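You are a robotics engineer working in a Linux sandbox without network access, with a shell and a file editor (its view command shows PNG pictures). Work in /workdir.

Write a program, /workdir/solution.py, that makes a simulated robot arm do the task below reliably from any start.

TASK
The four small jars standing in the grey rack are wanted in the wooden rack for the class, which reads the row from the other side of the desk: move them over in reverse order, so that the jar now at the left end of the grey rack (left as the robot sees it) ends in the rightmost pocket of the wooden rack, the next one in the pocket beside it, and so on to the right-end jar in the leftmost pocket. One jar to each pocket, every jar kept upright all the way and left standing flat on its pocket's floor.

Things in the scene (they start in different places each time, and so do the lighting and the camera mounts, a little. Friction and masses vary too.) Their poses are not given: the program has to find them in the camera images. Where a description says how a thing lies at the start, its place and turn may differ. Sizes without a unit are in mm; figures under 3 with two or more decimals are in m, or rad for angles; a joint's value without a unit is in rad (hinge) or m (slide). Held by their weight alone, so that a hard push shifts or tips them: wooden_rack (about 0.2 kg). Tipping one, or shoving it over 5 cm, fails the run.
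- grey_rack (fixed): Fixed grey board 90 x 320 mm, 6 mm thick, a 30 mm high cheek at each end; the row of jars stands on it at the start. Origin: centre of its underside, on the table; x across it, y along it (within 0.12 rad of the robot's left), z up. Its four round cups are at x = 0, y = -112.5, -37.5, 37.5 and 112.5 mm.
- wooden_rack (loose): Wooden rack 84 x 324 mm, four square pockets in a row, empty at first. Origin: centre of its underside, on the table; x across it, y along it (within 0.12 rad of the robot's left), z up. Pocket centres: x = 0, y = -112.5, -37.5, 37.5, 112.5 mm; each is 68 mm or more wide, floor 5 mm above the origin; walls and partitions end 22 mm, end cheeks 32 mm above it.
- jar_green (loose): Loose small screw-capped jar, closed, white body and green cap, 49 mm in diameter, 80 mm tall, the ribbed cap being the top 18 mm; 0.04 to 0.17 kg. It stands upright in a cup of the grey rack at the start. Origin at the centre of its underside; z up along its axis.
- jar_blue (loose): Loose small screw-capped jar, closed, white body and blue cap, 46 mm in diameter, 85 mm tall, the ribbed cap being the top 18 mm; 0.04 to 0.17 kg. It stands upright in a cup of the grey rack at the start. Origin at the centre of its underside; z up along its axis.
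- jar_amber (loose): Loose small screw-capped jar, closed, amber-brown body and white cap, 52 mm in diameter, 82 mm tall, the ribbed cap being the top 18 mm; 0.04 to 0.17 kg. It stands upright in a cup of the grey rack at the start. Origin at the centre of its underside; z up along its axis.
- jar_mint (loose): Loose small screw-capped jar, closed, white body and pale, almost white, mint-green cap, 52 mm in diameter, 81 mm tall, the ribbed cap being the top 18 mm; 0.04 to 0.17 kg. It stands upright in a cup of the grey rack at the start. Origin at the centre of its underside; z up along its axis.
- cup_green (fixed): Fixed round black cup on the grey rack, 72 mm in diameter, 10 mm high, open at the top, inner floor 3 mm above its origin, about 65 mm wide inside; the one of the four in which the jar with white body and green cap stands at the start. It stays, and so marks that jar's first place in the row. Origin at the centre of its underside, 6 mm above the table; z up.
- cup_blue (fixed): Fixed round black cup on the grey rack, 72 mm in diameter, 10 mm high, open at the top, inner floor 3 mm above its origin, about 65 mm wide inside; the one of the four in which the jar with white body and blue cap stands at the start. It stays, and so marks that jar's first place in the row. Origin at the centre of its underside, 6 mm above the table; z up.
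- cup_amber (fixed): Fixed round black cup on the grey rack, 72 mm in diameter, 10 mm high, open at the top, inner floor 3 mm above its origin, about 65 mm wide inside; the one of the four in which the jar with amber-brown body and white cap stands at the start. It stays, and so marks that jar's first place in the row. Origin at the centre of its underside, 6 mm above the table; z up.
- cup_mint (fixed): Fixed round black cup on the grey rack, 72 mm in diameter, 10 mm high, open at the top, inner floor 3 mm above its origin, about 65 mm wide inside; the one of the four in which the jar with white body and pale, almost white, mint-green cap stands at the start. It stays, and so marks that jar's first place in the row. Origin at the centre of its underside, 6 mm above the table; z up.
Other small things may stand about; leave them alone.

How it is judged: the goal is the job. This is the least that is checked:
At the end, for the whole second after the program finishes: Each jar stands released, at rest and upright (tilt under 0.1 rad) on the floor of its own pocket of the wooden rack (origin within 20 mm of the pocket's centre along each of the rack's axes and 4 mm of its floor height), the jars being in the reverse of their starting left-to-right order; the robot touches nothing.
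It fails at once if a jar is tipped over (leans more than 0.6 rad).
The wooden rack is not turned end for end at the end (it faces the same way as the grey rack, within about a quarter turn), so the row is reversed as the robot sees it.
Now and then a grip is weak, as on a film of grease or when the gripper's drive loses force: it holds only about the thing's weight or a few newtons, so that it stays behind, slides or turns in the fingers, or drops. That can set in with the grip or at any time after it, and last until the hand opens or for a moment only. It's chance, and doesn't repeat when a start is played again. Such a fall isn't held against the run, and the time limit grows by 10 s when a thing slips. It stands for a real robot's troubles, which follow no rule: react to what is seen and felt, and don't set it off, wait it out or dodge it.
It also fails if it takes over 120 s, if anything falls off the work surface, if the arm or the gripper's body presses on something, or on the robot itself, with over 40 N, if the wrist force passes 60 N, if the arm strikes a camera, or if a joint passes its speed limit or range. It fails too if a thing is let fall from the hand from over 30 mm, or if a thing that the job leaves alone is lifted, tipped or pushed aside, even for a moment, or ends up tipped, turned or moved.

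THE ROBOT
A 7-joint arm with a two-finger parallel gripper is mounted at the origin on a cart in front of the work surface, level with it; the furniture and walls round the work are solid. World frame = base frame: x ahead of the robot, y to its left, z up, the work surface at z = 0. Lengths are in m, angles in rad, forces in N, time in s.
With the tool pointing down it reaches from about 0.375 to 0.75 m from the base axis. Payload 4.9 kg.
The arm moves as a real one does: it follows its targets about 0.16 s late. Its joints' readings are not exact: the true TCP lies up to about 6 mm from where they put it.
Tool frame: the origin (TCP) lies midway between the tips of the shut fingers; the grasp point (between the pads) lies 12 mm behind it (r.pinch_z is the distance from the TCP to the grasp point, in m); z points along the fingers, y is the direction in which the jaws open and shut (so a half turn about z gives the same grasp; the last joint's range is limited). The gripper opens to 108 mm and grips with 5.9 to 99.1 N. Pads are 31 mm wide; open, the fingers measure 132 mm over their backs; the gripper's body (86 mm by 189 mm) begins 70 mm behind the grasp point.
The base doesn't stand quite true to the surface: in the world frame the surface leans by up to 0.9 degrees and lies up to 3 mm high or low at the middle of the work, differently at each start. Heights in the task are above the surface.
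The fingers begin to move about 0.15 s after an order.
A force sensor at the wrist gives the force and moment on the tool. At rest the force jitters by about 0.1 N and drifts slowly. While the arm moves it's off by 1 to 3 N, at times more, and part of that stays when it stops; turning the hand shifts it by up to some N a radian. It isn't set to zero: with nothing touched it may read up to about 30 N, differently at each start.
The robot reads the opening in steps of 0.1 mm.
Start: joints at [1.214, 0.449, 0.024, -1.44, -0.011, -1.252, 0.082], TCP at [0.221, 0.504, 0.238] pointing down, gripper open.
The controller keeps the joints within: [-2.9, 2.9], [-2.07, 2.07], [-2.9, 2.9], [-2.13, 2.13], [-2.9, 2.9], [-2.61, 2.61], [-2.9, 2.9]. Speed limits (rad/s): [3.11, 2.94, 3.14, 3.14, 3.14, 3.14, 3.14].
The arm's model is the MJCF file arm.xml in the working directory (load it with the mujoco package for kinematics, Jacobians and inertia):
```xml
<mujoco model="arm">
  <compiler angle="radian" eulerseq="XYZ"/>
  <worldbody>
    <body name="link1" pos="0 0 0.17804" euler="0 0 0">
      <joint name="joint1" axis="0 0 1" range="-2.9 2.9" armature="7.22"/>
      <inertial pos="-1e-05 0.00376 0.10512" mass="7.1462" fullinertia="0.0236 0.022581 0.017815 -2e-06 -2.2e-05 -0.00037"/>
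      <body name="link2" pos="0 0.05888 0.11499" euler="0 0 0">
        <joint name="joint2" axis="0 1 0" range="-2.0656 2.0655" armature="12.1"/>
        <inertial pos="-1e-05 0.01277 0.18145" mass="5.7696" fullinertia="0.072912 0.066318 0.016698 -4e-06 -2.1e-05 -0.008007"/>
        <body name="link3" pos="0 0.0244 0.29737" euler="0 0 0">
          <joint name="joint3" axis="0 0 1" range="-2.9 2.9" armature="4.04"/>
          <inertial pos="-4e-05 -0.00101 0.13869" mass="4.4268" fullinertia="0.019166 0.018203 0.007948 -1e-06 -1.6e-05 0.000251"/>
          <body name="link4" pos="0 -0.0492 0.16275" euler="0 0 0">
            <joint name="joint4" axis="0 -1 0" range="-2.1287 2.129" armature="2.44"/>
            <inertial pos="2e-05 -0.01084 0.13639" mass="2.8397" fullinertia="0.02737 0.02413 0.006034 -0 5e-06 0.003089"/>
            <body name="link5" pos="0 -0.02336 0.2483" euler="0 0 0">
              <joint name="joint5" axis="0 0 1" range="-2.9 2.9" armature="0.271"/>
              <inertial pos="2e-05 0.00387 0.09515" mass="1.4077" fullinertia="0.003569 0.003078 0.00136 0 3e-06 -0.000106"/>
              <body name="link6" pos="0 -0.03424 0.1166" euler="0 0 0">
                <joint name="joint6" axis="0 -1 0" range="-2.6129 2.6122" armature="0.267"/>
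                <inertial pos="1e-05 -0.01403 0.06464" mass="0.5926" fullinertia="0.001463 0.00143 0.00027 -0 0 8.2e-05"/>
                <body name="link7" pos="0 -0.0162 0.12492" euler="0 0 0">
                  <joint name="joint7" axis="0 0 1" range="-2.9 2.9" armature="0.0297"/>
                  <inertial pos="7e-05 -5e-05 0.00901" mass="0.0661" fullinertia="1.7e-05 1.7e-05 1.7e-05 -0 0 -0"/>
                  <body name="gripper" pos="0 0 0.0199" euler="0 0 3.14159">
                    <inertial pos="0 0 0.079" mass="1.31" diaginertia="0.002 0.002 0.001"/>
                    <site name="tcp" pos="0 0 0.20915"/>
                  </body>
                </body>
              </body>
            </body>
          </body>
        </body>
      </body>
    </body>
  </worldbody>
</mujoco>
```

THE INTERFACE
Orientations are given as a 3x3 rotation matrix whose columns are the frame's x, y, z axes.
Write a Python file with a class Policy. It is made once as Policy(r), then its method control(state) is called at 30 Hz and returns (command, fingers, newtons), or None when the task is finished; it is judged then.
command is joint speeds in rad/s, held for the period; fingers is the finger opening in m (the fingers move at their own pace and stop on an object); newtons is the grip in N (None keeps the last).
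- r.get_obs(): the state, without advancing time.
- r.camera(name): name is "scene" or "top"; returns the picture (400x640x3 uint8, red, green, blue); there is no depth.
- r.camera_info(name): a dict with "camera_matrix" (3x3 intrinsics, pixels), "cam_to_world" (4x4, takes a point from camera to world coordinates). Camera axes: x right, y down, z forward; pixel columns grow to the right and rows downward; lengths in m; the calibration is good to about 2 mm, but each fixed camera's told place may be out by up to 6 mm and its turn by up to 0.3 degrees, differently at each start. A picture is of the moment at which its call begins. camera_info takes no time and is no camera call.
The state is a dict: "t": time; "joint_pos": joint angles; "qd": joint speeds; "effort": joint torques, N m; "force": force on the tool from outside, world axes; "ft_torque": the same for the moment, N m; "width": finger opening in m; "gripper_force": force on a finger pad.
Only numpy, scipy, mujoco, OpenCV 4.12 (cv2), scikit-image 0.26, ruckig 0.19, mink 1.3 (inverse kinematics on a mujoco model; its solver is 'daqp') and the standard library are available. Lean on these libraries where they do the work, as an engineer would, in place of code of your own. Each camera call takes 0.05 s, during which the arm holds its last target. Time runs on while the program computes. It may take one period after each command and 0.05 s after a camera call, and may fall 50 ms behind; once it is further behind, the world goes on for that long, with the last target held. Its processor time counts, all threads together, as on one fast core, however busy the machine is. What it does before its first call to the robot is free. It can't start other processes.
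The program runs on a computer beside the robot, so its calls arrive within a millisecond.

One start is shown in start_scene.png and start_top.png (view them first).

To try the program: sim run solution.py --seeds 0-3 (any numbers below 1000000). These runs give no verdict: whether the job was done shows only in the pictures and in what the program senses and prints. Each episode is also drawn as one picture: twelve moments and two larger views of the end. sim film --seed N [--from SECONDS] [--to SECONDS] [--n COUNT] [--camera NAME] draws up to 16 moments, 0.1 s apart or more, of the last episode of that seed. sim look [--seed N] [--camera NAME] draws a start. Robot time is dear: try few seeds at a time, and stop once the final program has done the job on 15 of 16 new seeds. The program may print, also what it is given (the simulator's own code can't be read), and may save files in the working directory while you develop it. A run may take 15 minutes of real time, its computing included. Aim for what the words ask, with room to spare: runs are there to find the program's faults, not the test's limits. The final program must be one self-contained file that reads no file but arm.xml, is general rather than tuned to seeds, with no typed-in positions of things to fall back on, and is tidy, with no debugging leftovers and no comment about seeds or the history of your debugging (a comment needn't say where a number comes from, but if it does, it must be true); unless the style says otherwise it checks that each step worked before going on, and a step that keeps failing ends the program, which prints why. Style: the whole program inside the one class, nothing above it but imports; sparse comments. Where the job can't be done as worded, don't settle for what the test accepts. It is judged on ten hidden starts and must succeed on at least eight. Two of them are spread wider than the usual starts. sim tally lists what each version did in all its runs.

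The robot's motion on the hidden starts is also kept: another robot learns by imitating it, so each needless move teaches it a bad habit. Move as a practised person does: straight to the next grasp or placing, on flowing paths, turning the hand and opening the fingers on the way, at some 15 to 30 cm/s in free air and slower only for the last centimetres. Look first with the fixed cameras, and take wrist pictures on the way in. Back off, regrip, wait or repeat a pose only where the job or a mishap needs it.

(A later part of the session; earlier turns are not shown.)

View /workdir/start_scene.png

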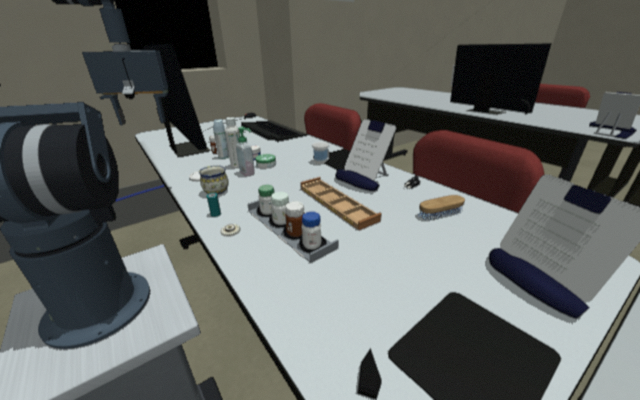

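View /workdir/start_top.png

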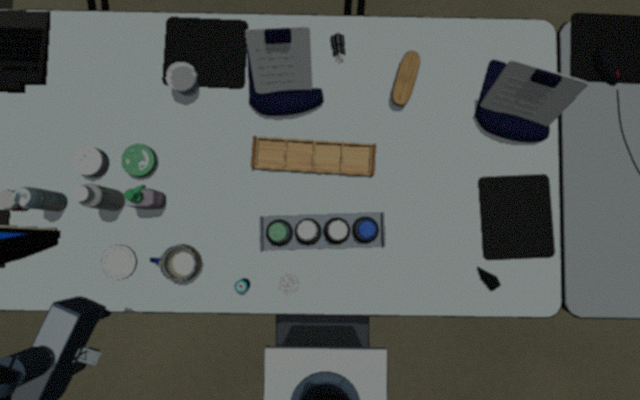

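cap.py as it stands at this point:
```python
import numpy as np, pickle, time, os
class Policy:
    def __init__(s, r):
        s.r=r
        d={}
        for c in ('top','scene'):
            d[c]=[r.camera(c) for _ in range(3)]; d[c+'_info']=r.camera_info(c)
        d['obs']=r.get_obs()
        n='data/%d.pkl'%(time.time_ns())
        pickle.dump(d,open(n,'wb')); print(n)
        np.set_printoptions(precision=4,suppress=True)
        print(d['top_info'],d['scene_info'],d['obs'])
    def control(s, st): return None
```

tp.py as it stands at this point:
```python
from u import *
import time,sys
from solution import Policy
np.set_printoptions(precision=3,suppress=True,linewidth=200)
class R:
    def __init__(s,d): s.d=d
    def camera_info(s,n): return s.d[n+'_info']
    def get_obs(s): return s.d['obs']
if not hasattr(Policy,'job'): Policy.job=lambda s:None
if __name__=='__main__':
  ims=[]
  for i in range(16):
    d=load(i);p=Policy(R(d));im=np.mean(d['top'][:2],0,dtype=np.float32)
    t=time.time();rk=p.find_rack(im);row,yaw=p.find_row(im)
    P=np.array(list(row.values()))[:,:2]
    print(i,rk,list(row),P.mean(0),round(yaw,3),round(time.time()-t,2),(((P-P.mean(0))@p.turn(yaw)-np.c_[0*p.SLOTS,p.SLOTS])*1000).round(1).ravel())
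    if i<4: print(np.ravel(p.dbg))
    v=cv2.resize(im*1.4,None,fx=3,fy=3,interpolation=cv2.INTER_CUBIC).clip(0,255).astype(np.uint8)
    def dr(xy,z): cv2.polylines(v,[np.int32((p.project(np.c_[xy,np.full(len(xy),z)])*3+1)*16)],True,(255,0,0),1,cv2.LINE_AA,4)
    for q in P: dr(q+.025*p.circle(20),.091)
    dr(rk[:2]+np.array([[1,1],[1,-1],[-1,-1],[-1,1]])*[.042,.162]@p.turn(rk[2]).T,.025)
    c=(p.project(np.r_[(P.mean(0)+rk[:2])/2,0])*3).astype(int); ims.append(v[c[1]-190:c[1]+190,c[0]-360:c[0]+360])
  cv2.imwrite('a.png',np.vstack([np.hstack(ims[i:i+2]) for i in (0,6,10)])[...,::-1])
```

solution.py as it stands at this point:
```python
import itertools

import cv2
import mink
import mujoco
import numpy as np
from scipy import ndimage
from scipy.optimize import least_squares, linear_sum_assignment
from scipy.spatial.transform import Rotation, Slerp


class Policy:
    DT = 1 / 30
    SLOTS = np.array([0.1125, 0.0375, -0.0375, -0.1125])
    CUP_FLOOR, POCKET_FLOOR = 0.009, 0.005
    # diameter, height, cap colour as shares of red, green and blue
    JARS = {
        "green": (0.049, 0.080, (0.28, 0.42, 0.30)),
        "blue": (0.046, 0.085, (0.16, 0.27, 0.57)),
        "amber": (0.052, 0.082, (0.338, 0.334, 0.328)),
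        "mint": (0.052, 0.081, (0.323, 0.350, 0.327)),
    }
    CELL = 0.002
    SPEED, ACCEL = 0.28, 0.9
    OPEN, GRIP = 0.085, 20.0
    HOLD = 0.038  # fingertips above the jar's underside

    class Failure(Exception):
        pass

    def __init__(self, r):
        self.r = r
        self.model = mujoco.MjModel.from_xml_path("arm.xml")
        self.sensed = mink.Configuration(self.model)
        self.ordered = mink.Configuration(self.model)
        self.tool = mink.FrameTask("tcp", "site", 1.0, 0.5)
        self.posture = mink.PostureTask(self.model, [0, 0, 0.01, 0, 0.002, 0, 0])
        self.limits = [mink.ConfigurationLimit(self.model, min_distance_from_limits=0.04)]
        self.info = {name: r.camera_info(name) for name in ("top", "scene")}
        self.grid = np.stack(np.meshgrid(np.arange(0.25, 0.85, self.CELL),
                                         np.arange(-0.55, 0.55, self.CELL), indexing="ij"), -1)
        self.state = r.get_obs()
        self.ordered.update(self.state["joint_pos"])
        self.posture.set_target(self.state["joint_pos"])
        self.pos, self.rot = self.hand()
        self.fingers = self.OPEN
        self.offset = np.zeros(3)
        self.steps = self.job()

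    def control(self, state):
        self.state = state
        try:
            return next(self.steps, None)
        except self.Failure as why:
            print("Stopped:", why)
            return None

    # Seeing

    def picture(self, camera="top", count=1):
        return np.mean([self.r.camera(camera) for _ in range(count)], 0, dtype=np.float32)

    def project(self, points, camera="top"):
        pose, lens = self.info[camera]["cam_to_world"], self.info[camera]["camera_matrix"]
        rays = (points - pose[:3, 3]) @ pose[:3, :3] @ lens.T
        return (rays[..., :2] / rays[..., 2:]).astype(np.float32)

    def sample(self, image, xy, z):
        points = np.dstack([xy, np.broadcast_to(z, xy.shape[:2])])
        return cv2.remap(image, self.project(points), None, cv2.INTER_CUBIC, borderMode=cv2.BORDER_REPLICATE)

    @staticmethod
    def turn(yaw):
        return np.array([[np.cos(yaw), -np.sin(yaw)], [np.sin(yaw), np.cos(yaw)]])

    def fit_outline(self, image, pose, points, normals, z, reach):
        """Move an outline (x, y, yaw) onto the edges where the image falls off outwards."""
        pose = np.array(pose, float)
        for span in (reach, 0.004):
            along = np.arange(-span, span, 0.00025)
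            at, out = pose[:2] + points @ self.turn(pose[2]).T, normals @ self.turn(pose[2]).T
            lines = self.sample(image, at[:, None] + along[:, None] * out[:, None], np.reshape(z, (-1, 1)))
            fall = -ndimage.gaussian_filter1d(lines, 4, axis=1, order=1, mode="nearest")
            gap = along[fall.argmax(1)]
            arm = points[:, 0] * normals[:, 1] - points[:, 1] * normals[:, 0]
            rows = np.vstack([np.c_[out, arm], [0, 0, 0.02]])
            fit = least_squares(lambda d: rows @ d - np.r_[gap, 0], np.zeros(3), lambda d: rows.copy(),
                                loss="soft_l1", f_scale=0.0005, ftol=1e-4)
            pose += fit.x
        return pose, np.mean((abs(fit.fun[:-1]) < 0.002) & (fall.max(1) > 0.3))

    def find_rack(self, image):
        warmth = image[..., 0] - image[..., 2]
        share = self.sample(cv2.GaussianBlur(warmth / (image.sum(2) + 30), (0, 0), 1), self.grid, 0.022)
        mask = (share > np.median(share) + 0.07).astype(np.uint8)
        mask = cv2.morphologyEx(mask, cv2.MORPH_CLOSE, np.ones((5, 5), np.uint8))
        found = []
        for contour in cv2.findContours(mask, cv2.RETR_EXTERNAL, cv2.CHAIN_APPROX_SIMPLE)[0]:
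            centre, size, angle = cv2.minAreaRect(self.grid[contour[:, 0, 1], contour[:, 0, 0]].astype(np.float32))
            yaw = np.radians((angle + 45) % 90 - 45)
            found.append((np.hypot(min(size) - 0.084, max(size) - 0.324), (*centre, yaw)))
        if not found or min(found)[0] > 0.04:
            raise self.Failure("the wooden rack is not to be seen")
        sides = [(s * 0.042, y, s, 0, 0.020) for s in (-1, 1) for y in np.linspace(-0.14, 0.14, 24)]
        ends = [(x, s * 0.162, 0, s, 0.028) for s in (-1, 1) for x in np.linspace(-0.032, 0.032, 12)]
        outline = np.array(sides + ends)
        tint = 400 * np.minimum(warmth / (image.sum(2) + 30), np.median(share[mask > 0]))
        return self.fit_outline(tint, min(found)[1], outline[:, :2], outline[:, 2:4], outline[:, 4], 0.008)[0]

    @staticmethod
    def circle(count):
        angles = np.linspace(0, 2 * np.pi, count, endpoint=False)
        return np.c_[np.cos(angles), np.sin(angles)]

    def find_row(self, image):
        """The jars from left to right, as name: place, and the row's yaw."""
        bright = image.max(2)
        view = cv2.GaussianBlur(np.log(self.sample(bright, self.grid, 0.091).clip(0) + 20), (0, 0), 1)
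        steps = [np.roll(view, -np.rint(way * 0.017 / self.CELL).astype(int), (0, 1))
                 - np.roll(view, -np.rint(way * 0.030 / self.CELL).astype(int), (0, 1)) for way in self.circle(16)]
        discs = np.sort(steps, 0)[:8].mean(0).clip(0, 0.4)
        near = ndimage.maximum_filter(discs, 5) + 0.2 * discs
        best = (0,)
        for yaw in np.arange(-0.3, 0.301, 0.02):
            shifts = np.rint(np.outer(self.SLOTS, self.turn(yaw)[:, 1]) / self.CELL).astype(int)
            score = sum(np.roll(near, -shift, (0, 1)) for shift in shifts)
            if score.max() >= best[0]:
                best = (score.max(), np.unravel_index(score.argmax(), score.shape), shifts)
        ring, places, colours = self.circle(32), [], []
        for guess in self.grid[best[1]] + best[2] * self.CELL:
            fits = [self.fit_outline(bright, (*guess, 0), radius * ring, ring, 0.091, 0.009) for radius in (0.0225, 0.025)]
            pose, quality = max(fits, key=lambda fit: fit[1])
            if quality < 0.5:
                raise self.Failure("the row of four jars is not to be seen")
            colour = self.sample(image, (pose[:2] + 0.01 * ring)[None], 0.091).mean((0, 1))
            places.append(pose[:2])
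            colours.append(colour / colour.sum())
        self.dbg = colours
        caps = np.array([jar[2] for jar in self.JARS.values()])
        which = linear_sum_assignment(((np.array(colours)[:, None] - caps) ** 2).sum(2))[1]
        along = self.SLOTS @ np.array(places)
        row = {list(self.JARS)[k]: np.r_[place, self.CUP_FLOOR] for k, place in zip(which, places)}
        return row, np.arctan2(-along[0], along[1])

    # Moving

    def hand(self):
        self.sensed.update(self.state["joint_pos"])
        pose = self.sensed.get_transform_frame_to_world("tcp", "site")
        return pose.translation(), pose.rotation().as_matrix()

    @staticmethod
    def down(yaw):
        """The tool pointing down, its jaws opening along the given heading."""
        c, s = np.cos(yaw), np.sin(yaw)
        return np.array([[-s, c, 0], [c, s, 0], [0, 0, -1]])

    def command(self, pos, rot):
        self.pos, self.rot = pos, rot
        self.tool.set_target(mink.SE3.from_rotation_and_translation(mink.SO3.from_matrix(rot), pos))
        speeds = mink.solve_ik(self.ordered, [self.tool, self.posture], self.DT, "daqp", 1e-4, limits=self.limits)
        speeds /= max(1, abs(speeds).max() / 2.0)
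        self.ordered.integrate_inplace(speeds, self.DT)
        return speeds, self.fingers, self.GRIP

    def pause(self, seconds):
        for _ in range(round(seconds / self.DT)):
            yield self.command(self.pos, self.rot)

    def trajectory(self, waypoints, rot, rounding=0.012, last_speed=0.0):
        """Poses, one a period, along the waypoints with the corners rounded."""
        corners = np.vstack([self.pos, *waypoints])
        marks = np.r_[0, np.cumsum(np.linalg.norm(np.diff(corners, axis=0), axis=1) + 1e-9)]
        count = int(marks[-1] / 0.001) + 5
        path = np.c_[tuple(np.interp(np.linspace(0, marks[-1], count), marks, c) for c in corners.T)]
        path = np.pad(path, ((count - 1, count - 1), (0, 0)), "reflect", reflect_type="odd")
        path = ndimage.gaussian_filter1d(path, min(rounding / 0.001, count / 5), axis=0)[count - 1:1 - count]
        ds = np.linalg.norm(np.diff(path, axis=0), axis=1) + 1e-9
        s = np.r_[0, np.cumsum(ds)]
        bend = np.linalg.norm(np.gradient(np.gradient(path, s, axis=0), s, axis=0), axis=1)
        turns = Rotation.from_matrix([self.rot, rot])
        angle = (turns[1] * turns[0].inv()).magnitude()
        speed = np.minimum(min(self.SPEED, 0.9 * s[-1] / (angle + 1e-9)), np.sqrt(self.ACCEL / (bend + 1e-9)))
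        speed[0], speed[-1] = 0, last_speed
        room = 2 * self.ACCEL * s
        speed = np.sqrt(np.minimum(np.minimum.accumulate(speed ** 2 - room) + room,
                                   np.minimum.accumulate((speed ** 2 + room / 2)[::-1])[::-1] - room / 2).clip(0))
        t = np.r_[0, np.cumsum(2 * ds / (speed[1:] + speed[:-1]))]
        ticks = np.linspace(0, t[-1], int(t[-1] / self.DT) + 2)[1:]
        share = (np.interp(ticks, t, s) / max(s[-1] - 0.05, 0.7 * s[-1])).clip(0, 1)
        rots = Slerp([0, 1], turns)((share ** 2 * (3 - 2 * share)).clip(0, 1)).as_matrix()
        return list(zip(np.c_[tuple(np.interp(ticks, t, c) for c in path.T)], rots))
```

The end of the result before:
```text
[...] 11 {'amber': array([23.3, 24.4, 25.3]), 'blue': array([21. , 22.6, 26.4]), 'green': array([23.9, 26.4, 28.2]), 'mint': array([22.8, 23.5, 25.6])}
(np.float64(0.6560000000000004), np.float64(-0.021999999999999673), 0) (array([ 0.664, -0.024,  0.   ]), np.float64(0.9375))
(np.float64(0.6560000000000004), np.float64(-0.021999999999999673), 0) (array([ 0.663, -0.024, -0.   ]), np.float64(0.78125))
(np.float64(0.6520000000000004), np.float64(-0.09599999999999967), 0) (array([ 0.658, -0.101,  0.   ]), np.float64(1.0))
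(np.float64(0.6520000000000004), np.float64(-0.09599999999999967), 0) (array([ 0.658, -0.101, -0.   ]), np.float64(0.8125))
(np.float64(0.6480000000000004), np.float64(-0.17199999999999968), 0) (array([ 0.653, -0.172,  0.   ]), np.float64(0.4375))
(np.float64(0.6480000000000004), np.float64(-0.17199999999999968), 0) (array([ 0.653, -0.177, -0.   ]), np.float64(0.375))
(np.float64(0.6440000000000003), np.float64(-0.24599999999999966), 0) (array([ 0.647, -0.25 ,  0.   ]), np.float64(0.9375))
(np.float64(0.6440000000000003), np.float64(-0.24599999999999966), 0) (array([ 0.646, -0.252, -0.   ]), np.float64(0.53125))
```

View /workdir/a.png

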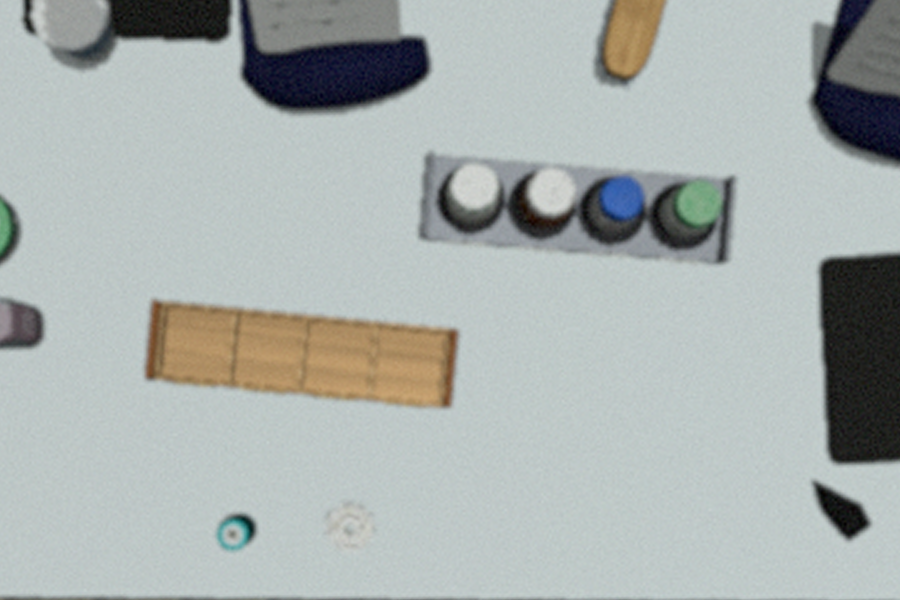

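```bash
cd /workdir; python - <<'E'
s=open('solution.py').read()
a=s.index('    def find_row'); b=s.index('    # Moving')
s=s[:a]+'''    @staticmethod
    def cap_contrast(image, name):
        mix = {"blue": (-1.5, 0, 1.5), "green": (-1.7, 3, -1.3)}.get(name, (0.5, 0.25, 0.25))
        return image @ np.float32(mix)

    def discs(self, contrast, z):
        """How much each place on the grid looks like a cap that stands out all round."""
        view = cv2.GaussianBlur(self.sample(contrast, self.grid, z), (0, 0), 1)
        steps = [np.roll(view, -np.rint(way * 0.016 / self.CELL).astype(int), (0, 1))
                 - np.roll(view, -np.rint(way * 0.029 / self.CELL).astype(int), (0, 1)) for way in self.circle(16)]
        return np.sort(steps, 0)[:8].mean(0)

    def fit_cap(self, image, name, guess):
        diameter, height, _ = self.JARS[name]
        ring = self.circle(32)
        pose, quality = self.fit_outline(self.cap_contrast(image, name), (*guess[:2], 0),
                                         0.46 * diameter * ring, ring, guess[2] + height, 0.010)
        return np.r_[pose[:2], guess[2]], quality

    def find_row(self, image):
        """The jars from left to right, as name: place, and the row's yaw."""
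        contrast = 2.5 * image[..., 1:].max(2) - 1.5 * image[..., 0]
        discs = np.tanh(2 * self.discs(np.log(contrast.clip(0) + 30), 0.091).clip(0))
        near = ndimage.maximum_filter(discs, 5) + 0.5 * discs
        best = (0,)
        for yaw in np.arange(-0.3, 0.301, 0.02):
            shifts = np.rint(np.outer(self.SLOTS, self.turn(yaw)[:, 1]) / self.CELL).astype(int)
            score = sum(np.roll(near, -shift, (0, 1)) for shift in shifts)
            if score.max() >= best[0]:
                best = (score.max(), np.unravel_index(score.argmax(), score.shape), shifts)
        guesses = self.grid[best[1]] + best[2] * self.CELL
        colours = self.sample(image, guesses[:, None] + 0.008 * self.circle(16), 0.091).mean(1)
        colours /= colours.sum(1, keepdims=True)
        caps = np.array([jar[2] for jar in self.JARS.values()])
        row = {}
        for k, guess in zip(linear_sum_assignment(((colours[:, None] - caps) ** 2).sum(2))[1], guesses):
            name = list(self.JARS)[k]
            row[name], quality = self.fit_cap(image, name, (*guess, self.CUP_FLOOR))
            if quality < 0.4:
                raise self.Failure("the row of four jars is not to be seen")
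        along = self.SLOTS @ np.array(list(row.values()))
        return row, np.arctan2(-along[0], along[1])

'''+s[b:]
s=s.replace("(0.28, 0.42, 0.30)","(0.29, 0.40, 0.31)").replace("(0.16, 0.27, 0.57)","(0.19, 0.30, 0.51)").replace("(0.338, 0.334, 0.328)","(0.338, 0.340, 0.322)").replace("(0.323, 0.350, 0.327)","(0.325, 0.353, 0.322)")
open('solution.py','w').write(s)
E
sed -i 's/if i<4: print(np.ravel(p.dbg))/print("    ",[p.fit_cap(im,n,q)[1].item() for n,q in row.items()])/' tp.py; python tp.py
cat > e1.tail <<'E'

import pickle,time
Base=Policy
class Policy(Base):
    def snap(s,tag):
        for c in ('top','scene'):
            o=s.r.get_obs(); s.pics.append((tag,c,o,s.r.camera(c)))
    def control(s,st):
        c=Base.control(s,st)
        s.log.append(dict(st,cmd=s.pos.copy(),hand=s.hand()[0],qc=s.ordered.q.copy()))
        if c is None:
            n='data/%d.pkl'%time.time_ns(); print(n); pickle.dump(dict(log=s.log,pics=s.pics,info=s.info,first=s.first),open(n,'wb'))
        return c
    def job(s):
        s.log=[];s.pics=[]
        im=s.first=s.picture(count=2); rk=s.find_rack(im); row,yaw=s.find_row(im)
        for k,(n,p) in enumerate(row.items()):
            g=p+[0,0,s.HOLD]
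            T=s.trajectory(([] if k==0 else [np.r_[s.pos[:2],.14]])+[np.r_[g[:2],.15],g],s.down(yaw),.02)
            for i,x in enumerate(T):
                if k==0 and len(T)-i in (30,22): s.snap('move')
                yield s.command(*x)
            yield from s.pause(.4); s.snap('at')
            s.fingers=0; yield from s.pause(.9); s.snap('shut')
            d=np.r_[rk[:2]+s.turn(rk[2])[:,1]*s.SLOTS[3-k],.005+s.HOLD+.012]
            T=s.trajectory([np.r_[g[:2],.16],np.r_[d[:2],.16],d],s.down(rk[2]),.015,.025)
            for i,x in enumerate(T):
                if len(T)-i==12: s.snap('carry')
                yield s.command(*x)
            f0=s.state['force'][2]
            for i in range(40):
                yield s.command(s.pos-[0,0,.025*s.DT],s.rot)
                if s.state['force'][2]-f0>4: break
            yield s.command(np.r_[s.pos[:2],s.hand()[0][2]],s.rot)
            yield from s.pause(.3)
            s.fingers=s.OPEN; yield from s.pause(.7); s.snap('open')
E
cat > run.sh <<'E'
#!/bin/bash
# run.sh tail seeds tag
cat solution.py $1 > dev.py; sim run dev.py --seeds $2 > run.log; cat run.log
python - $3 <<'P'
import re,os,sys
for blk in re.split(r'(?m)^(?=seed \d+:)',open('run.log').read()):
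    m=re.match(r'seed (\d+):.*?(data/\d+\.pkl)',blk,re.S)
    if m: os.rename(m[2],f'data/{sys.argv[1]}{m[1]}.pkl')
P
E
chmod +x run.sh; ./run.sh e1.tail 0-1 e
```

```text
0 [0.638 0.018 0.048] ['mint', 'blue', 'amber', 'green'] [ 0.443 -0.134] -0.124 0.09 [ 1.  -0.8 -0.7 -1.8 -1.6 -1.   1.3  3.5]
     [0.78125, 0.96875, 1.0, 0.9375]
1 [ 0.454  0.151 -0.023] ['amber', 'mint', 'green', 'blue'] [ 0.591 -0.107] 0.105 0.07 [ 0.1  2.7 -0.2 -2.6  0.1  0.1  0.  -0.3]
     [1.0, 0.96875, 0.90625, 1.0]
2 [ 0.629  0.165 -0.111] ['blue', 'mint', 'green', 'amber'] [0.465 0.053] -0.091 0.08 [-1.2  1.3  2.2 -0.6 -0.8  0.3 -0.2 -1.1]
     [0.96875, 1.0, 0.6875, 1.0]
3 [ 0.469 -0.102 -0.081] ['amber', 'blue', 'mint', 'green'] [ 0.612 -0.054] 0.032 0.11 [-0.6  0.4 -0.1 -2.1  1.9 -1.2 -1.3  3. ]
     [0.96875, 1.0, 1.0, 0.9375]
4 [ 0.663  0.08  -0.083] ['green', 'blue', 'mint', 'amber'] [0.525 0.1  ] -0.105 0.07 [-0.1  0.3  0.6  0.  -1.1  1.4  0.5 -1.7]
     [0.90625, 0.9375, 1.0, 0.9375]
5 [ 0.534  0.06  -0.113] ['green', 'blue', 'mint', 'amber'] [ 0.66  -0.017] -0.06 0.08 [-1.1  1.7  1.9 -3.  -0.4  1.4 -0.3 -0.1]
     [0.875, 1.0, 1.0, 1.0]
6 [ 0.654 -0.064 -0.038] ['amber', 'mint', 'blue', 'green'] [ 0.495 -0.136] -0.038 0.07 [-1.5  0.2  1.9 -1.2  0.9 -0.9 -1.2  1.8]
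     [1.0, 0.96875, 1.0, 0.96875]
7 [0.449 0.202 0.08 ] ['amber', 'green', 'mint', 'blue'] [0.648 0.17 ] -0.067 0.07 [ 0.2  0.1 -1.1  2.2  1.5 -1.2 -0.6 -1.1]
     [0.9375, 0.9375, 1.0, 0.96875]
8 [ 0.599 -0.131 -0.03 ] ['mint', 'amber', 'blue', 'green'] [0.459 0.05 ] 0.064 0.07 [ 1.4 -0.5 -2.8  0.4  1.3 -0.6  0.1  0.7]
     [1.0, 1.0, 1.0, 0.90625]
9 [ 0.418 -0.108  0.097] ['blue', 'mint', 'amber', 'green'] [0.543 0.103] 0.074 0.08 [ 0.8  0.7 -0.6 -0.7 -1.2 -1.2  1.   1.2]
     [0.96875, 0.9375, 1.0, 0.875]
10 [ 0.661 -0.151  0.078] ['amber', 'green', 'blue', 'mint'] [ 0.515 -0.155] -0.084 0.1 [ 0.2 -1.7  0.1  0.9 -1.  -0.3  0.6  1.1]
     [1.0, 1.0, 1.0, 1.0]
11 [ 0.662  0.008 -0.086] ['blue', 'amber', 'green', 'mint'] [ 0.506 -0.108] -0.106 0.1 [ 1.2 -1.  -0.8 -0.5 -2.   2.7  1.6 -1.2]
     [0.9375, 1.0, 0.75, 0.96875]
12 [ 0.499  0.154 -0.095] ['mint', 'amber', 'blue', 'green'] [ 0.655 -0.136] -0.078 0.1 [-0.  -0.1  0.4 -2.2 -0.7  2.5  0.4 -0.2]
     [0.96875, 1.0, 1.0, 0.90625]
13 [ 0.444  0.134 -0.12 ] ['mint', 'amber', 'blue', 'green'] [0.665 0.141] -0.067 0.1 [-1.3  3.1  1.8 -3.1  0.1 -0.4 -0.7  0.3]
     [1.0, 1.0, 1.0, 0.9375]
14 [ 0.419 -0.126  0.056] ['mint', 'blue', 'amber', 'green'] [ 0.635 -0.091] 0.087 0.08 [ 0.6 -2.1  0.1  3.1 -2.   1.1  1.3 -2.1]
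     [0.9375, 0.9375, 1.0, 0.84375]
15 [ 0.578 -0.132 -0.037] ['blue', 'mint', 'green', 'amber'] [0.459 0.184] -0.119 0.07 [ 0.1 -1.5 -0.7  1.5  1.1 -0.  -0.5  0. ]
     [1.0, 1.0, 0.96875, 1.0]
seed 0: ran (35.27 s)
  peaks (forces smoothed over 0.04 s; joint_speed as a share of its limit): {'wrist_N': 29.23, 'joint_speed': 0.29}
  printed:
    data/1799215107626011595.pkl
seed 1: ran (36.03 s)
  peaks (forces smoothed over 0.04 s; joint_speed as a share of its limit): {'wrist_N': 38.53, 'joint_speed': 0.28}
  printed:
    data/1799215108153863557.pkl
seed 0 drawn, picture: /workdir/pics/film_18_0.png
seed 1 drawn, picture: /workdir/pics/film_18_1.png
2 run
```

```bash
cd /workdir; python -c "import matplotlib; print('mpl')"; cat > t3.py <<'E'
from tp import *
ims=[]
for sd in (0,1):
    e=pickle.load(open(f'data/e{sd}.pkl','rb')); p=Policy(R(load(sd)))
    for tag,c,o,im in [x for x in e['pics'] if x[1]=='top'][:5:1][::1][:1]+[x for x in e['pics'] if x[1]=='top'][1:3]+[x for x in e['pics'] if x[1]=='top'][5:6]:
        p.state=o; P,Rr=p.hand()
        v=cv2.resize(im*1.8,None,fx=3,fy=3,interpolation=cv2.INTER_CUBIC).clip(0,255).astype(np.uint8)
        for z in (-.082,-.195):
            for q in p.project(P+np.array([[1,1,1],[1,-1,1],[-1,-1,1],[-1,1,1]])*[.043,.0945,z]@Rr.T)*3+1: cv2.circle(v,q.astype(int),2,(255,0,0) if z>-.1 else (0,255,0),-1)
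        c=(p.project(P+[0,0,.15])*3).astype(int); v=np.pad(v,((300,300),(300,300),(0,0))); c+=300
        ims.append(v[c[1]-260:c[1]+260,c[0]-240:c[0]+240])
cv2.imwrite('a.png',np.vstack([np.hstack(ims[:4]),np.hstack(ims[4:])])[...,::-1])
e=pickle.load(open(f'data/e0.pkl','rb'))
for l in e['log'][60:330:2]: print('%.3f'%l['t'],l['cmd']*1000//1,((l['hand']-l['cmd'])*1000).round(1),(l['force']-e['log'][0]['force']).round(1),round(l['width']*1e3,1),round(l['gripper_force'],1))
E
python t3.py
```

View /workdir/a.png

View /workdir/pics/film_18_0.png

```text
2.100 [432.  33. 159.] [-20.8  44.8   8.6] [-0.4  0.2  0.4] 85.0 0.0
2.267 [439.  18. 156.] [-11.   21.6   4.5] [ 0.7 -1.9  0. ] 85.0 0.0
2.333 [445.   5. 154.] [-14.3  27.4   5.6] [-0.6  1.2 -0.3] 85.0 0.0
2.400 [450.  -6. 150.] [-15.   30.5   8.1] [-0.7  1.1 -0.3] 85.0 0.0
2.467 [454. -15. 145.] [-13.1  28.   11.6] [-0.1  0.7  0.4] 85.0 0.0
2.633 [456. -20. 137.] [-5.2  8.4 10.6] [ 0.4 -1.5 -0.7] 85.0 0.0
2.700 [457. -23. 125.] [-5.1  7.9 19.8] [-0.7  0.2 -0.1] 85.0 0.0
2.767 [458. -24. 110.] [-2.6  6.5 31.8] [0.2 0.9 0.8] 85.0 0.0
2.833 [458. -24.  95.] [ 0.3  4.  38.8] [0.4 0.3 1.6] 85.0 0.0
2.900 [458. -24.  82.] [ 1.3  2.  39.2] [ 0.4 -0.7  0.9] 85.0 0.0
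2.967 [458. -24.  71.] [ 1.   0.9 35.6] [0.1 0.2 0.3] 85.0 0.0
3.033 [458. -24.  62.] [ 0.6  0.6 30.4] [ 0.2 -0.4  0.2] 85.0 0.0
3.100 [458. -24.  55.] [ 0.3  0.6 25. ] [ 0.2  0.7 -0.3] 85.0 0.0
3.167 [458. -24.  50.] [ 0.2  0.6 19.5] [-0.4  0.1 -1.1] 85.0 0.0
3.233 [458. -24.  47.] [ 0.1  0.6 14.1] [ 0.  -0.2 -0.8] 85.0 0.0
3.300 [458. -24.  47.] [0.  0.5 8.7] [-0.2 -0.1 -0.8] 85.0 0.0
3.367 [458. -24.  47.] [0.  0.5 4.4] [-0.4 -0.4 -0.7] 85.0 0.0
3.433 [458. -24.  47.] [0.1 0.3 2.1] [-0.4  0.1 -0.4] 85.0 0.0
3.500 [458. -24.  47.] [0.3 0.2 1.3] [-0.4  0.3 -0.2] 85.0 0.0
3.567 [458. -24.  47.] [0.5 0.1 1.1] [-0.4  0.1  0.1] 85.0 0.0
3.633 [458. -24.  47.] [0.7 0.1 1.1] [-0.6  0.2 -0.3] 85.0 0.0
3.700 [458. -24.  47.] [0.6 0.  1. ] [-0.5  0.2 -0. ] 85.0 0.0
3.867 [458. -24.  47.] [ 0.4 -0.   0.6] [-0.4  0.1 -0.2] 85.0 0.0
3.933 [458. -24.  47.] [ 0.3 -0.   0.5] [-0.5  0.2 -0.3] 85.0 0.0
4.000 [458. -24.  47.] [ 0.3 -0.   0.4] [-0.6  0.3 -0.1] 84.5 0.0
4.067 [458. -24.  47.] [ 0.3 -0.   0.4] [-0.4  0.3  0.1] 78.7 0.0
4.133 [458. -24.  47.] [ 0.2 -0.   0.4] [-0.4  0.   0. ] 70.7 0.0
4.200 [458. -24.  47.] [ 0.2 -0.   0.3] [-0.4  0.3  0. ] 62.1 0.0
4.267 [458. -24.  47.] [ 0.2 -0.   0.3] [-0.7  0.2  0. ] 53.3 0.1
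4.333 [458. -24.  47.] [ 0.2 -0.   0.3] [-0.4  0.2  0.2] 49.9 20.0
4.400 [458. -24.  47.] [ 0.2 -0.   0.3] [-0.5  0.2  0.4] 49.9 20.0
4.467 [458. -24.  47.] [ 0.2 -0.   0.3] [-0.5  0.2  0.2] 49.9 20.0
4.533 [458. -24.  47.] [ 0.2 -0.   0.3] [-0.5  0.3  0.1] 49.9 20.0
4.600 [458. -24.  47.] [ 0.2 -0.   0.3] [-0.4  0.3  0.3] 49.9 20.0
4.667 [458. -24.  47.] [ 0.2 -0.   0.3] [-0.4  0.1  0.2] 49.9 20.0
4.733 [458. -24.  47.] [ 0.2 -0.  -0.4] [-0.4  0.1  0.2] 49.9 20.0
4.900 [458. -24.  51.] [ 0.2 -0.  -4.2] [-0.4  0.3  0.2] 49.9 20.0
4.967 [458. -24.  59.] [  0.  -0. -12.] [-0.   0.2 -1.6] 49.9 20.0
5.033 [458. -24.  71.] [ -1.3  -0.1 -22.4] [-0.3  0.  -2.5] 49.9 20.0
5.100 [458. -24.  87.] [ -1.8  -0.2 -33.1] [-1.1  0.2 -3.2] 49.9 20.0
5.167 [458. -24. 103.] [ -1.5  -0.4 -40.4] [-0.7 -1.  -3.1] 49.9 20.0
5.233 [458. -24. 118.] [ -1.1  -0.4 -42.2] [ 0.  -0.5 -2.2] 49.9 20.0
5.300 [458. -24. 131.] [ -0.7  -0.3 -39.5] [ 0.3 -0.2 -1.7] 49.9 20.0
5.367 [459. -24. 142.] [ -0.7  -0.  -34.5] [-0.4  0.1 -0.5] 49.9 20.0
5.433 [461. -25. 150.] [ -2.6   0.8 -28.6] [-0.3 -0.  -0.7] 49.9 20.0
5.500 [466. -27. 156.] [ -6.7   2.5 -21.5] [-1.1 -0.2 -0.5] 49.9 20.0
5.567 [474. -30. 159.] [-13.6   5.2 -14.2] [-1.2 -0.1  0.1] 49.9 20.0
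5.633 [487. -35. 159.] [-22.7   8.8  -7.4] [-1.7  0.8 -0.3] 49.9 20.0
5.700 [503. -41. 159.] [-32.6  12.8  -2.1] [-1.5  0.2 -0.2] 49.9 20.0
5.767 [520. -48. 160.] [-40.   16.    1.1] [-1.2  0.2 -0.3] 49.9 20.0
5.833 [538. -54. 160.] [-44.   17.8   2.4] [-0.8 -0.  -1. ] 49.9 20.0
5.900 [555. -61. 160.] [-45.6  18.4   2.6] [-0.7 -0.9 -0.2] 49.9 20.0
5.967 [572. -68. 160.] [-46.3  18.4   2.2] [ 0.5  0.1 -0.1] 49.9 20.0
6.033 [588. -74. 159.] [-45.3  17.9   1.9] [-0.1  0.1 -0.9] 49.9 20.0
6.100 [602. -79. 159.] [-42.3  16.6   1.7] [ 0.1  0.5 -0.7] 49.9 20.0
6.167 [614. -84. 159.] [-38.   14.9   1.6] [-0.3 -0.4 -0.5] 49.9 20.0
6.233 [625. -88. 159.] [-33.3  13.    2. ] [-0.5 -0.6 -1. ] 49.9 20.0
6.300 [633. -91. 156.] [-28.   11.3   3.8] [-0.5 -0.8 -0.9] 49.9 20.0
6.367 [639. -93. 152.] [-21.6   9.1   7.9] [ 0.1 -0.4 -1. ] 49.9 20.0
6.433 [641. -94. 143.] [-14.8   6.4  14.8] [ 0.1 -0.2 -0.8] 49.9 20.0
6.500 [643. -95. 131.] [-8.4  3.6 24.3] [-0.2 -0.5 -0.4] 49.9 20.0
6.567 [643. -95. 115.] [-4.1  1.6 34. ] [-0.3 -0.8  0. ] 49.9 20.0
6.633 [643. -95. 100.] [-1.3  0.5 38.7] [ 0.1 -0.   0.2] 49.9 20.0
6.800 [643. -95.  88.] [-1.  -0.3 19.9] [-0.8 -0.1 -3.5] 49.9 20.0
6.867 [643. -95.  77.] [-0.9 -0.2 24.4] [-0.7  0.3 -0.5] 49.9 20.0
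6.933 [643. -95.  68.] [ 0.8 -0.3 26.7] [0.1 0.1 0.4] 49.9 20.0
7.000 [643. -95.  62.] [ 1.1 -0.2 24.4] [-0.2  0.1 -0.6] 49.9 20.0
7.067 [643. -95.  57.] [ 0.5  0.  19.2] [-0.6  0.1 -1.1] 49.9 20.0
7.133 [643. -95.  54.] [-0.1  0.2 13.2] [-0.7  0.4 -1.2] 49.9 20.0
7.200 [643. -95.  53.] [-0.4  0.2  8.4] [-0.4  0.3 -1.9] 49.9 20.0
7.267 [643. -95.  51.] [-0.3  0.1  6. ] [-0.5  0.4 -1.8] 49.9 20.0
7.333 [643. -95.  49.] [-0.1 -0.   5.3] [-0.2 -0.2 -1.4] 49.9 20.0
7.400 [643. -95.  48.] [ 0.3 -0.1  5.4] [-0.3  0.  -0.8] 49.9 20.0
7.467 [643. -95.  46.] [ 0.4 -0.2  5.6] [-0.2  0.  -1.1] 49.9 20.0
7.533 [643. -95.  45.] [ 0.5 -0.2  5.6] [-0.   0.3 -1. ] 49.9 20.0
7.600 [643. -95.  43.] [ 0.4 -0.2  5.5] [-0.1  0.2 -1.2] 49.9 20.0
7.667 [643. -95.  41.] [ 0.3 -0.1  5.3] [-0.3  0.3 -1.4] 49.9 20.0
7.733 [643. -95.  40.] [0.3 0.  5.2] [-0.3  0.5 -1.1] 49.9 20.0
7.800 [643. -95.  38.] [0.3 0.1 5.1] [-0.1  0.4 -1.1] 49.9 20.0
7.867 [643. -95.  42.] [ 0.3 -0.  -0.1] [-5.6  4.5 31.4] 49.9 20.0
7.933 [643. -95.  42.] [ 0.3 -0.  -0.1] [-5.2  4.  22.8] 49.9 20.0
8.000 [643. -95.  42.] [ 0.4 -0.   0. ] [-1.9  1.6  8.9] 49.9 20.0
8.067 [643. -95.  42.] [ 0.4 -0.1  0. ] [-1.7  1.3  8.9] 49.9 20.0
8.133 [643. -95.  42.] [ 0.4 -0.1  0. ] [-1.1  1.2  8.5] 49.9 20.0
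8.200 [643. -95.  42.] [ 0.3 -0.   0. ] [-0.9  1.2  8.5] 49.9 20.0
8.267 [643. -95.  42.] [ 0.3 -0.   0. ] [-0.8  1.3  8.5] 49.9 20.0
8.333 [643. -95.  42.] [ 0.3 -0.   0. ] [0.1 0.  3.1] 50.4 1.5
8.400 [643. -95.  42.] [ 0.3 -0.  -0.1] [-0.4 -0.  -0.2] 56.2 0.0
8.467 [643. -95.  42.] [ 0.3  0.  -0.1] [-0.4 -0.  -0.2] 64.2 0.0
8.533 [643. -95.  42.] [ 0.2  0.1 -0.1] [-0.2  0.2  0.1] 72.8 0.0
8.600 [643. -95.  42.] [ 0.1  0.1 -0.1] [-0.2  0.   0. ] 81.0 0.0
8.667 [643. -95.  42.] [ 0.1  0.  -0.1] [-0.3 -0.1 -0.1] 84.0 0.0
8.733 [643. -95.  42.] [ 0.  -0.  -0.1] [-0.1  0.1  0.1] 84.8 0.0
8.800 [643. -95.  42.] [ 0.  -0.1 -0. ] [-0.2  0.  -0. ] 84.9 0.0
8.867 [643. -95.  43.] [ 0.  -0.1 -0.7] [-0.3  0.1 -0.1] 85.0 0.0
9.033 [643. -95.  47.] [ 0.  -0.1 -4.2] [-0.2 -0.1  0.1] 85.0 0.0
9.100 [643. -95.  54.] [ -0.2  -0.1 -11.7] [-0.4  0.  -0.5] 85.0 0.0
9.167 [643. -95.  66.] [ -0.7  -0.1 -21.5] [-0.2  0.  -1.2] 85.0 0.0
9.233 [643. -95.  82.] [ -0.9  -0.1 -31.8] [-0.5  0.1 -1.6] 85.0 0.0
9.300 [643. -95.  97.] [ -0.7  -0.1 -38. ] [-0.4 -0.2 -1.8] 85.0 0.0
9.367 [642. -95. 111.] [  0.2  -0.1 -38.4] [-0.3  0.1 -0.9] 85.0 0.0
9.433 [640. -95. 122.] [  2.6  -0.1 -34.8] [-0.2  0.5  0.6] 85.0 0.0
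9.500 [636. -95. 131.] [  7.   -0.1 -28.7] [-0.4  0.1  0.5] 85.0 0.0
9.567 [629. -95. 136.] [ 13.1   0.3 -21.5] [ 0.5 -0.2  0.8] 85.0 0.0
9.633 [617. -95. 140.] [ 21.9   0.7 -14.8] [ 1.  -0.1  0.9] 85.0 0.0
9.700 [602. -96. 141.] [32.5  0.8 -9.3] [1.3 0.1 0.6] 85.0 0.0
9.767 [583. -96. 143.] [41.3  1.1 -6. ] [0.6 0.4 0.5] 85.0 0.0
9.833 [565. -96. 143.] [46.7  1.3 -4.3] [1.  0.4 0.3] 85.0 0.0
9.900 [546. -97. 144.] [49.   1.4 -3.2] [-0.4  0.6 -0.4] 85.0 0.0
9.967 [528. -97. 145.] [49.8  1.3 -2.4] [-1.3  0.5 -0.8] 85.0 0.0
10.033 [510. -98. 146.] [49.4  1.2 -1.7] [ 0.2  1.4 -0.9] 85.0 0.0
10.100 [494. -98. 147.] [46.9  1.2 -1.2] [0.4 0.1 0.1] 85.0 0.0
10.167 [481. -98. 147.] [42.7  0.9 -0.4] [-0.9  1.  -0.5] 85.0 0.0
10.233 [469. -98. 147.] [37.6  0.5  1.2] [-1.7  0.7  0.2] 85.0 0.0
10.300 [459. -99. 144.] [32.   0.3  4.4] [-0.6 -0.3  0.6] 85.0 0.0
10.367 [453. -99. 139.] [25.4  0.3  9.5] [-0.7 -0.5 -0.2] 85.0 0.0
10.433 [449. -99. 131.] [18.5  0.3 16.8] [-0.7  0.3  0.5] 85.0 0.0
10.500 [447. -99. 117.] [12.1  0.1 26.8] [-0.9 -0.1  1.4] 85.0 0.0
10.567 [447. -99. 102.] [ 7.1 -0.1 36.1] [-0.9 -0.3  0.9] 85.0 0.0
10.633 [447. -99.  88.] [ 4.1 -0.3 40.1] [-0.  -0.9  1.2] 85.0 0.0
10.700 [447. -99.  76.] [ 2.5 -0.3 38.9] [ 0.3 -0.4  1.3] 85.0 0.0
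10.767 [447. -99.  66.] [ 1.3 -0.2 34.4] [-1.  -0.4  0.1] 85.0 0.0
10.833 [447. -99.  59.] [ 0.5 -0.1 28.9] [-0.6 -0.3 -0.9] 85.0 0.0
10.900 [447. -99.  53.] [ 0.1 -0.1 23.3] [ 0.3 -0.3 -0.8] 85.0 0.0
10.967 [447. -99.  49.] [-0.1 -0.  17.8] [ 0.1  0.2 -0.8] 85.0 0.0
11.033 [447. -99.  47.] [-0.2 -0.  12.1] [-0.1 -0.3 -0.5] 85.0 0.0
11.100 [447. -99.  47.] [-0.1 -0.1  7.2] [-0.3 -0.5 -0.8] 85.0 0.0
11.167 [447. -99.  47.] [-0.  -0.   3.7] [-0.8  0.2 -0.9] 85.0 0.0
11.233 [447. -99.  47.] [ 0.1 -0.1  2. ] [-0.4  0.3 -0.5] 85.0 0.0
11.300 [447. -99.  47.] [ 0.3 -0.1  1.4] [-0.5 -0.1 -0.2] 85.0 0.0
11.367 [447. -99.  47.] [ 0.5 -0.1  1.3] [-0.6  0.  -0.1] 85.0 0.0
11.433 [447. -99.  47.] [ 0.6 -0.1  1.2] [-0.4  0.2 -0.2] 85.0 0.0
11.500 [447. -99.  47.] [ 0.5 -0.1  1. ] [-0.5  0.1 -0.3] 85.0 0.0
11.667 [447. -99.  47.] [ 0.3 -0.1  0.6] [-0.5 -0.  -0.1] 85.0 0.0
11.733 [447. -99.  47.] [ 0.3 -0.1  0.5] [-0.2  0.1 -0.1] 85.0 0.0
Traceback (most recent call last):
  File "<string>", line 1, in <module>
    import matplotlib; print('mpl')
    ^^^^^^^^^^^^^^^^^
ModuleNotFoundError: No module named 'matplotlib'
```

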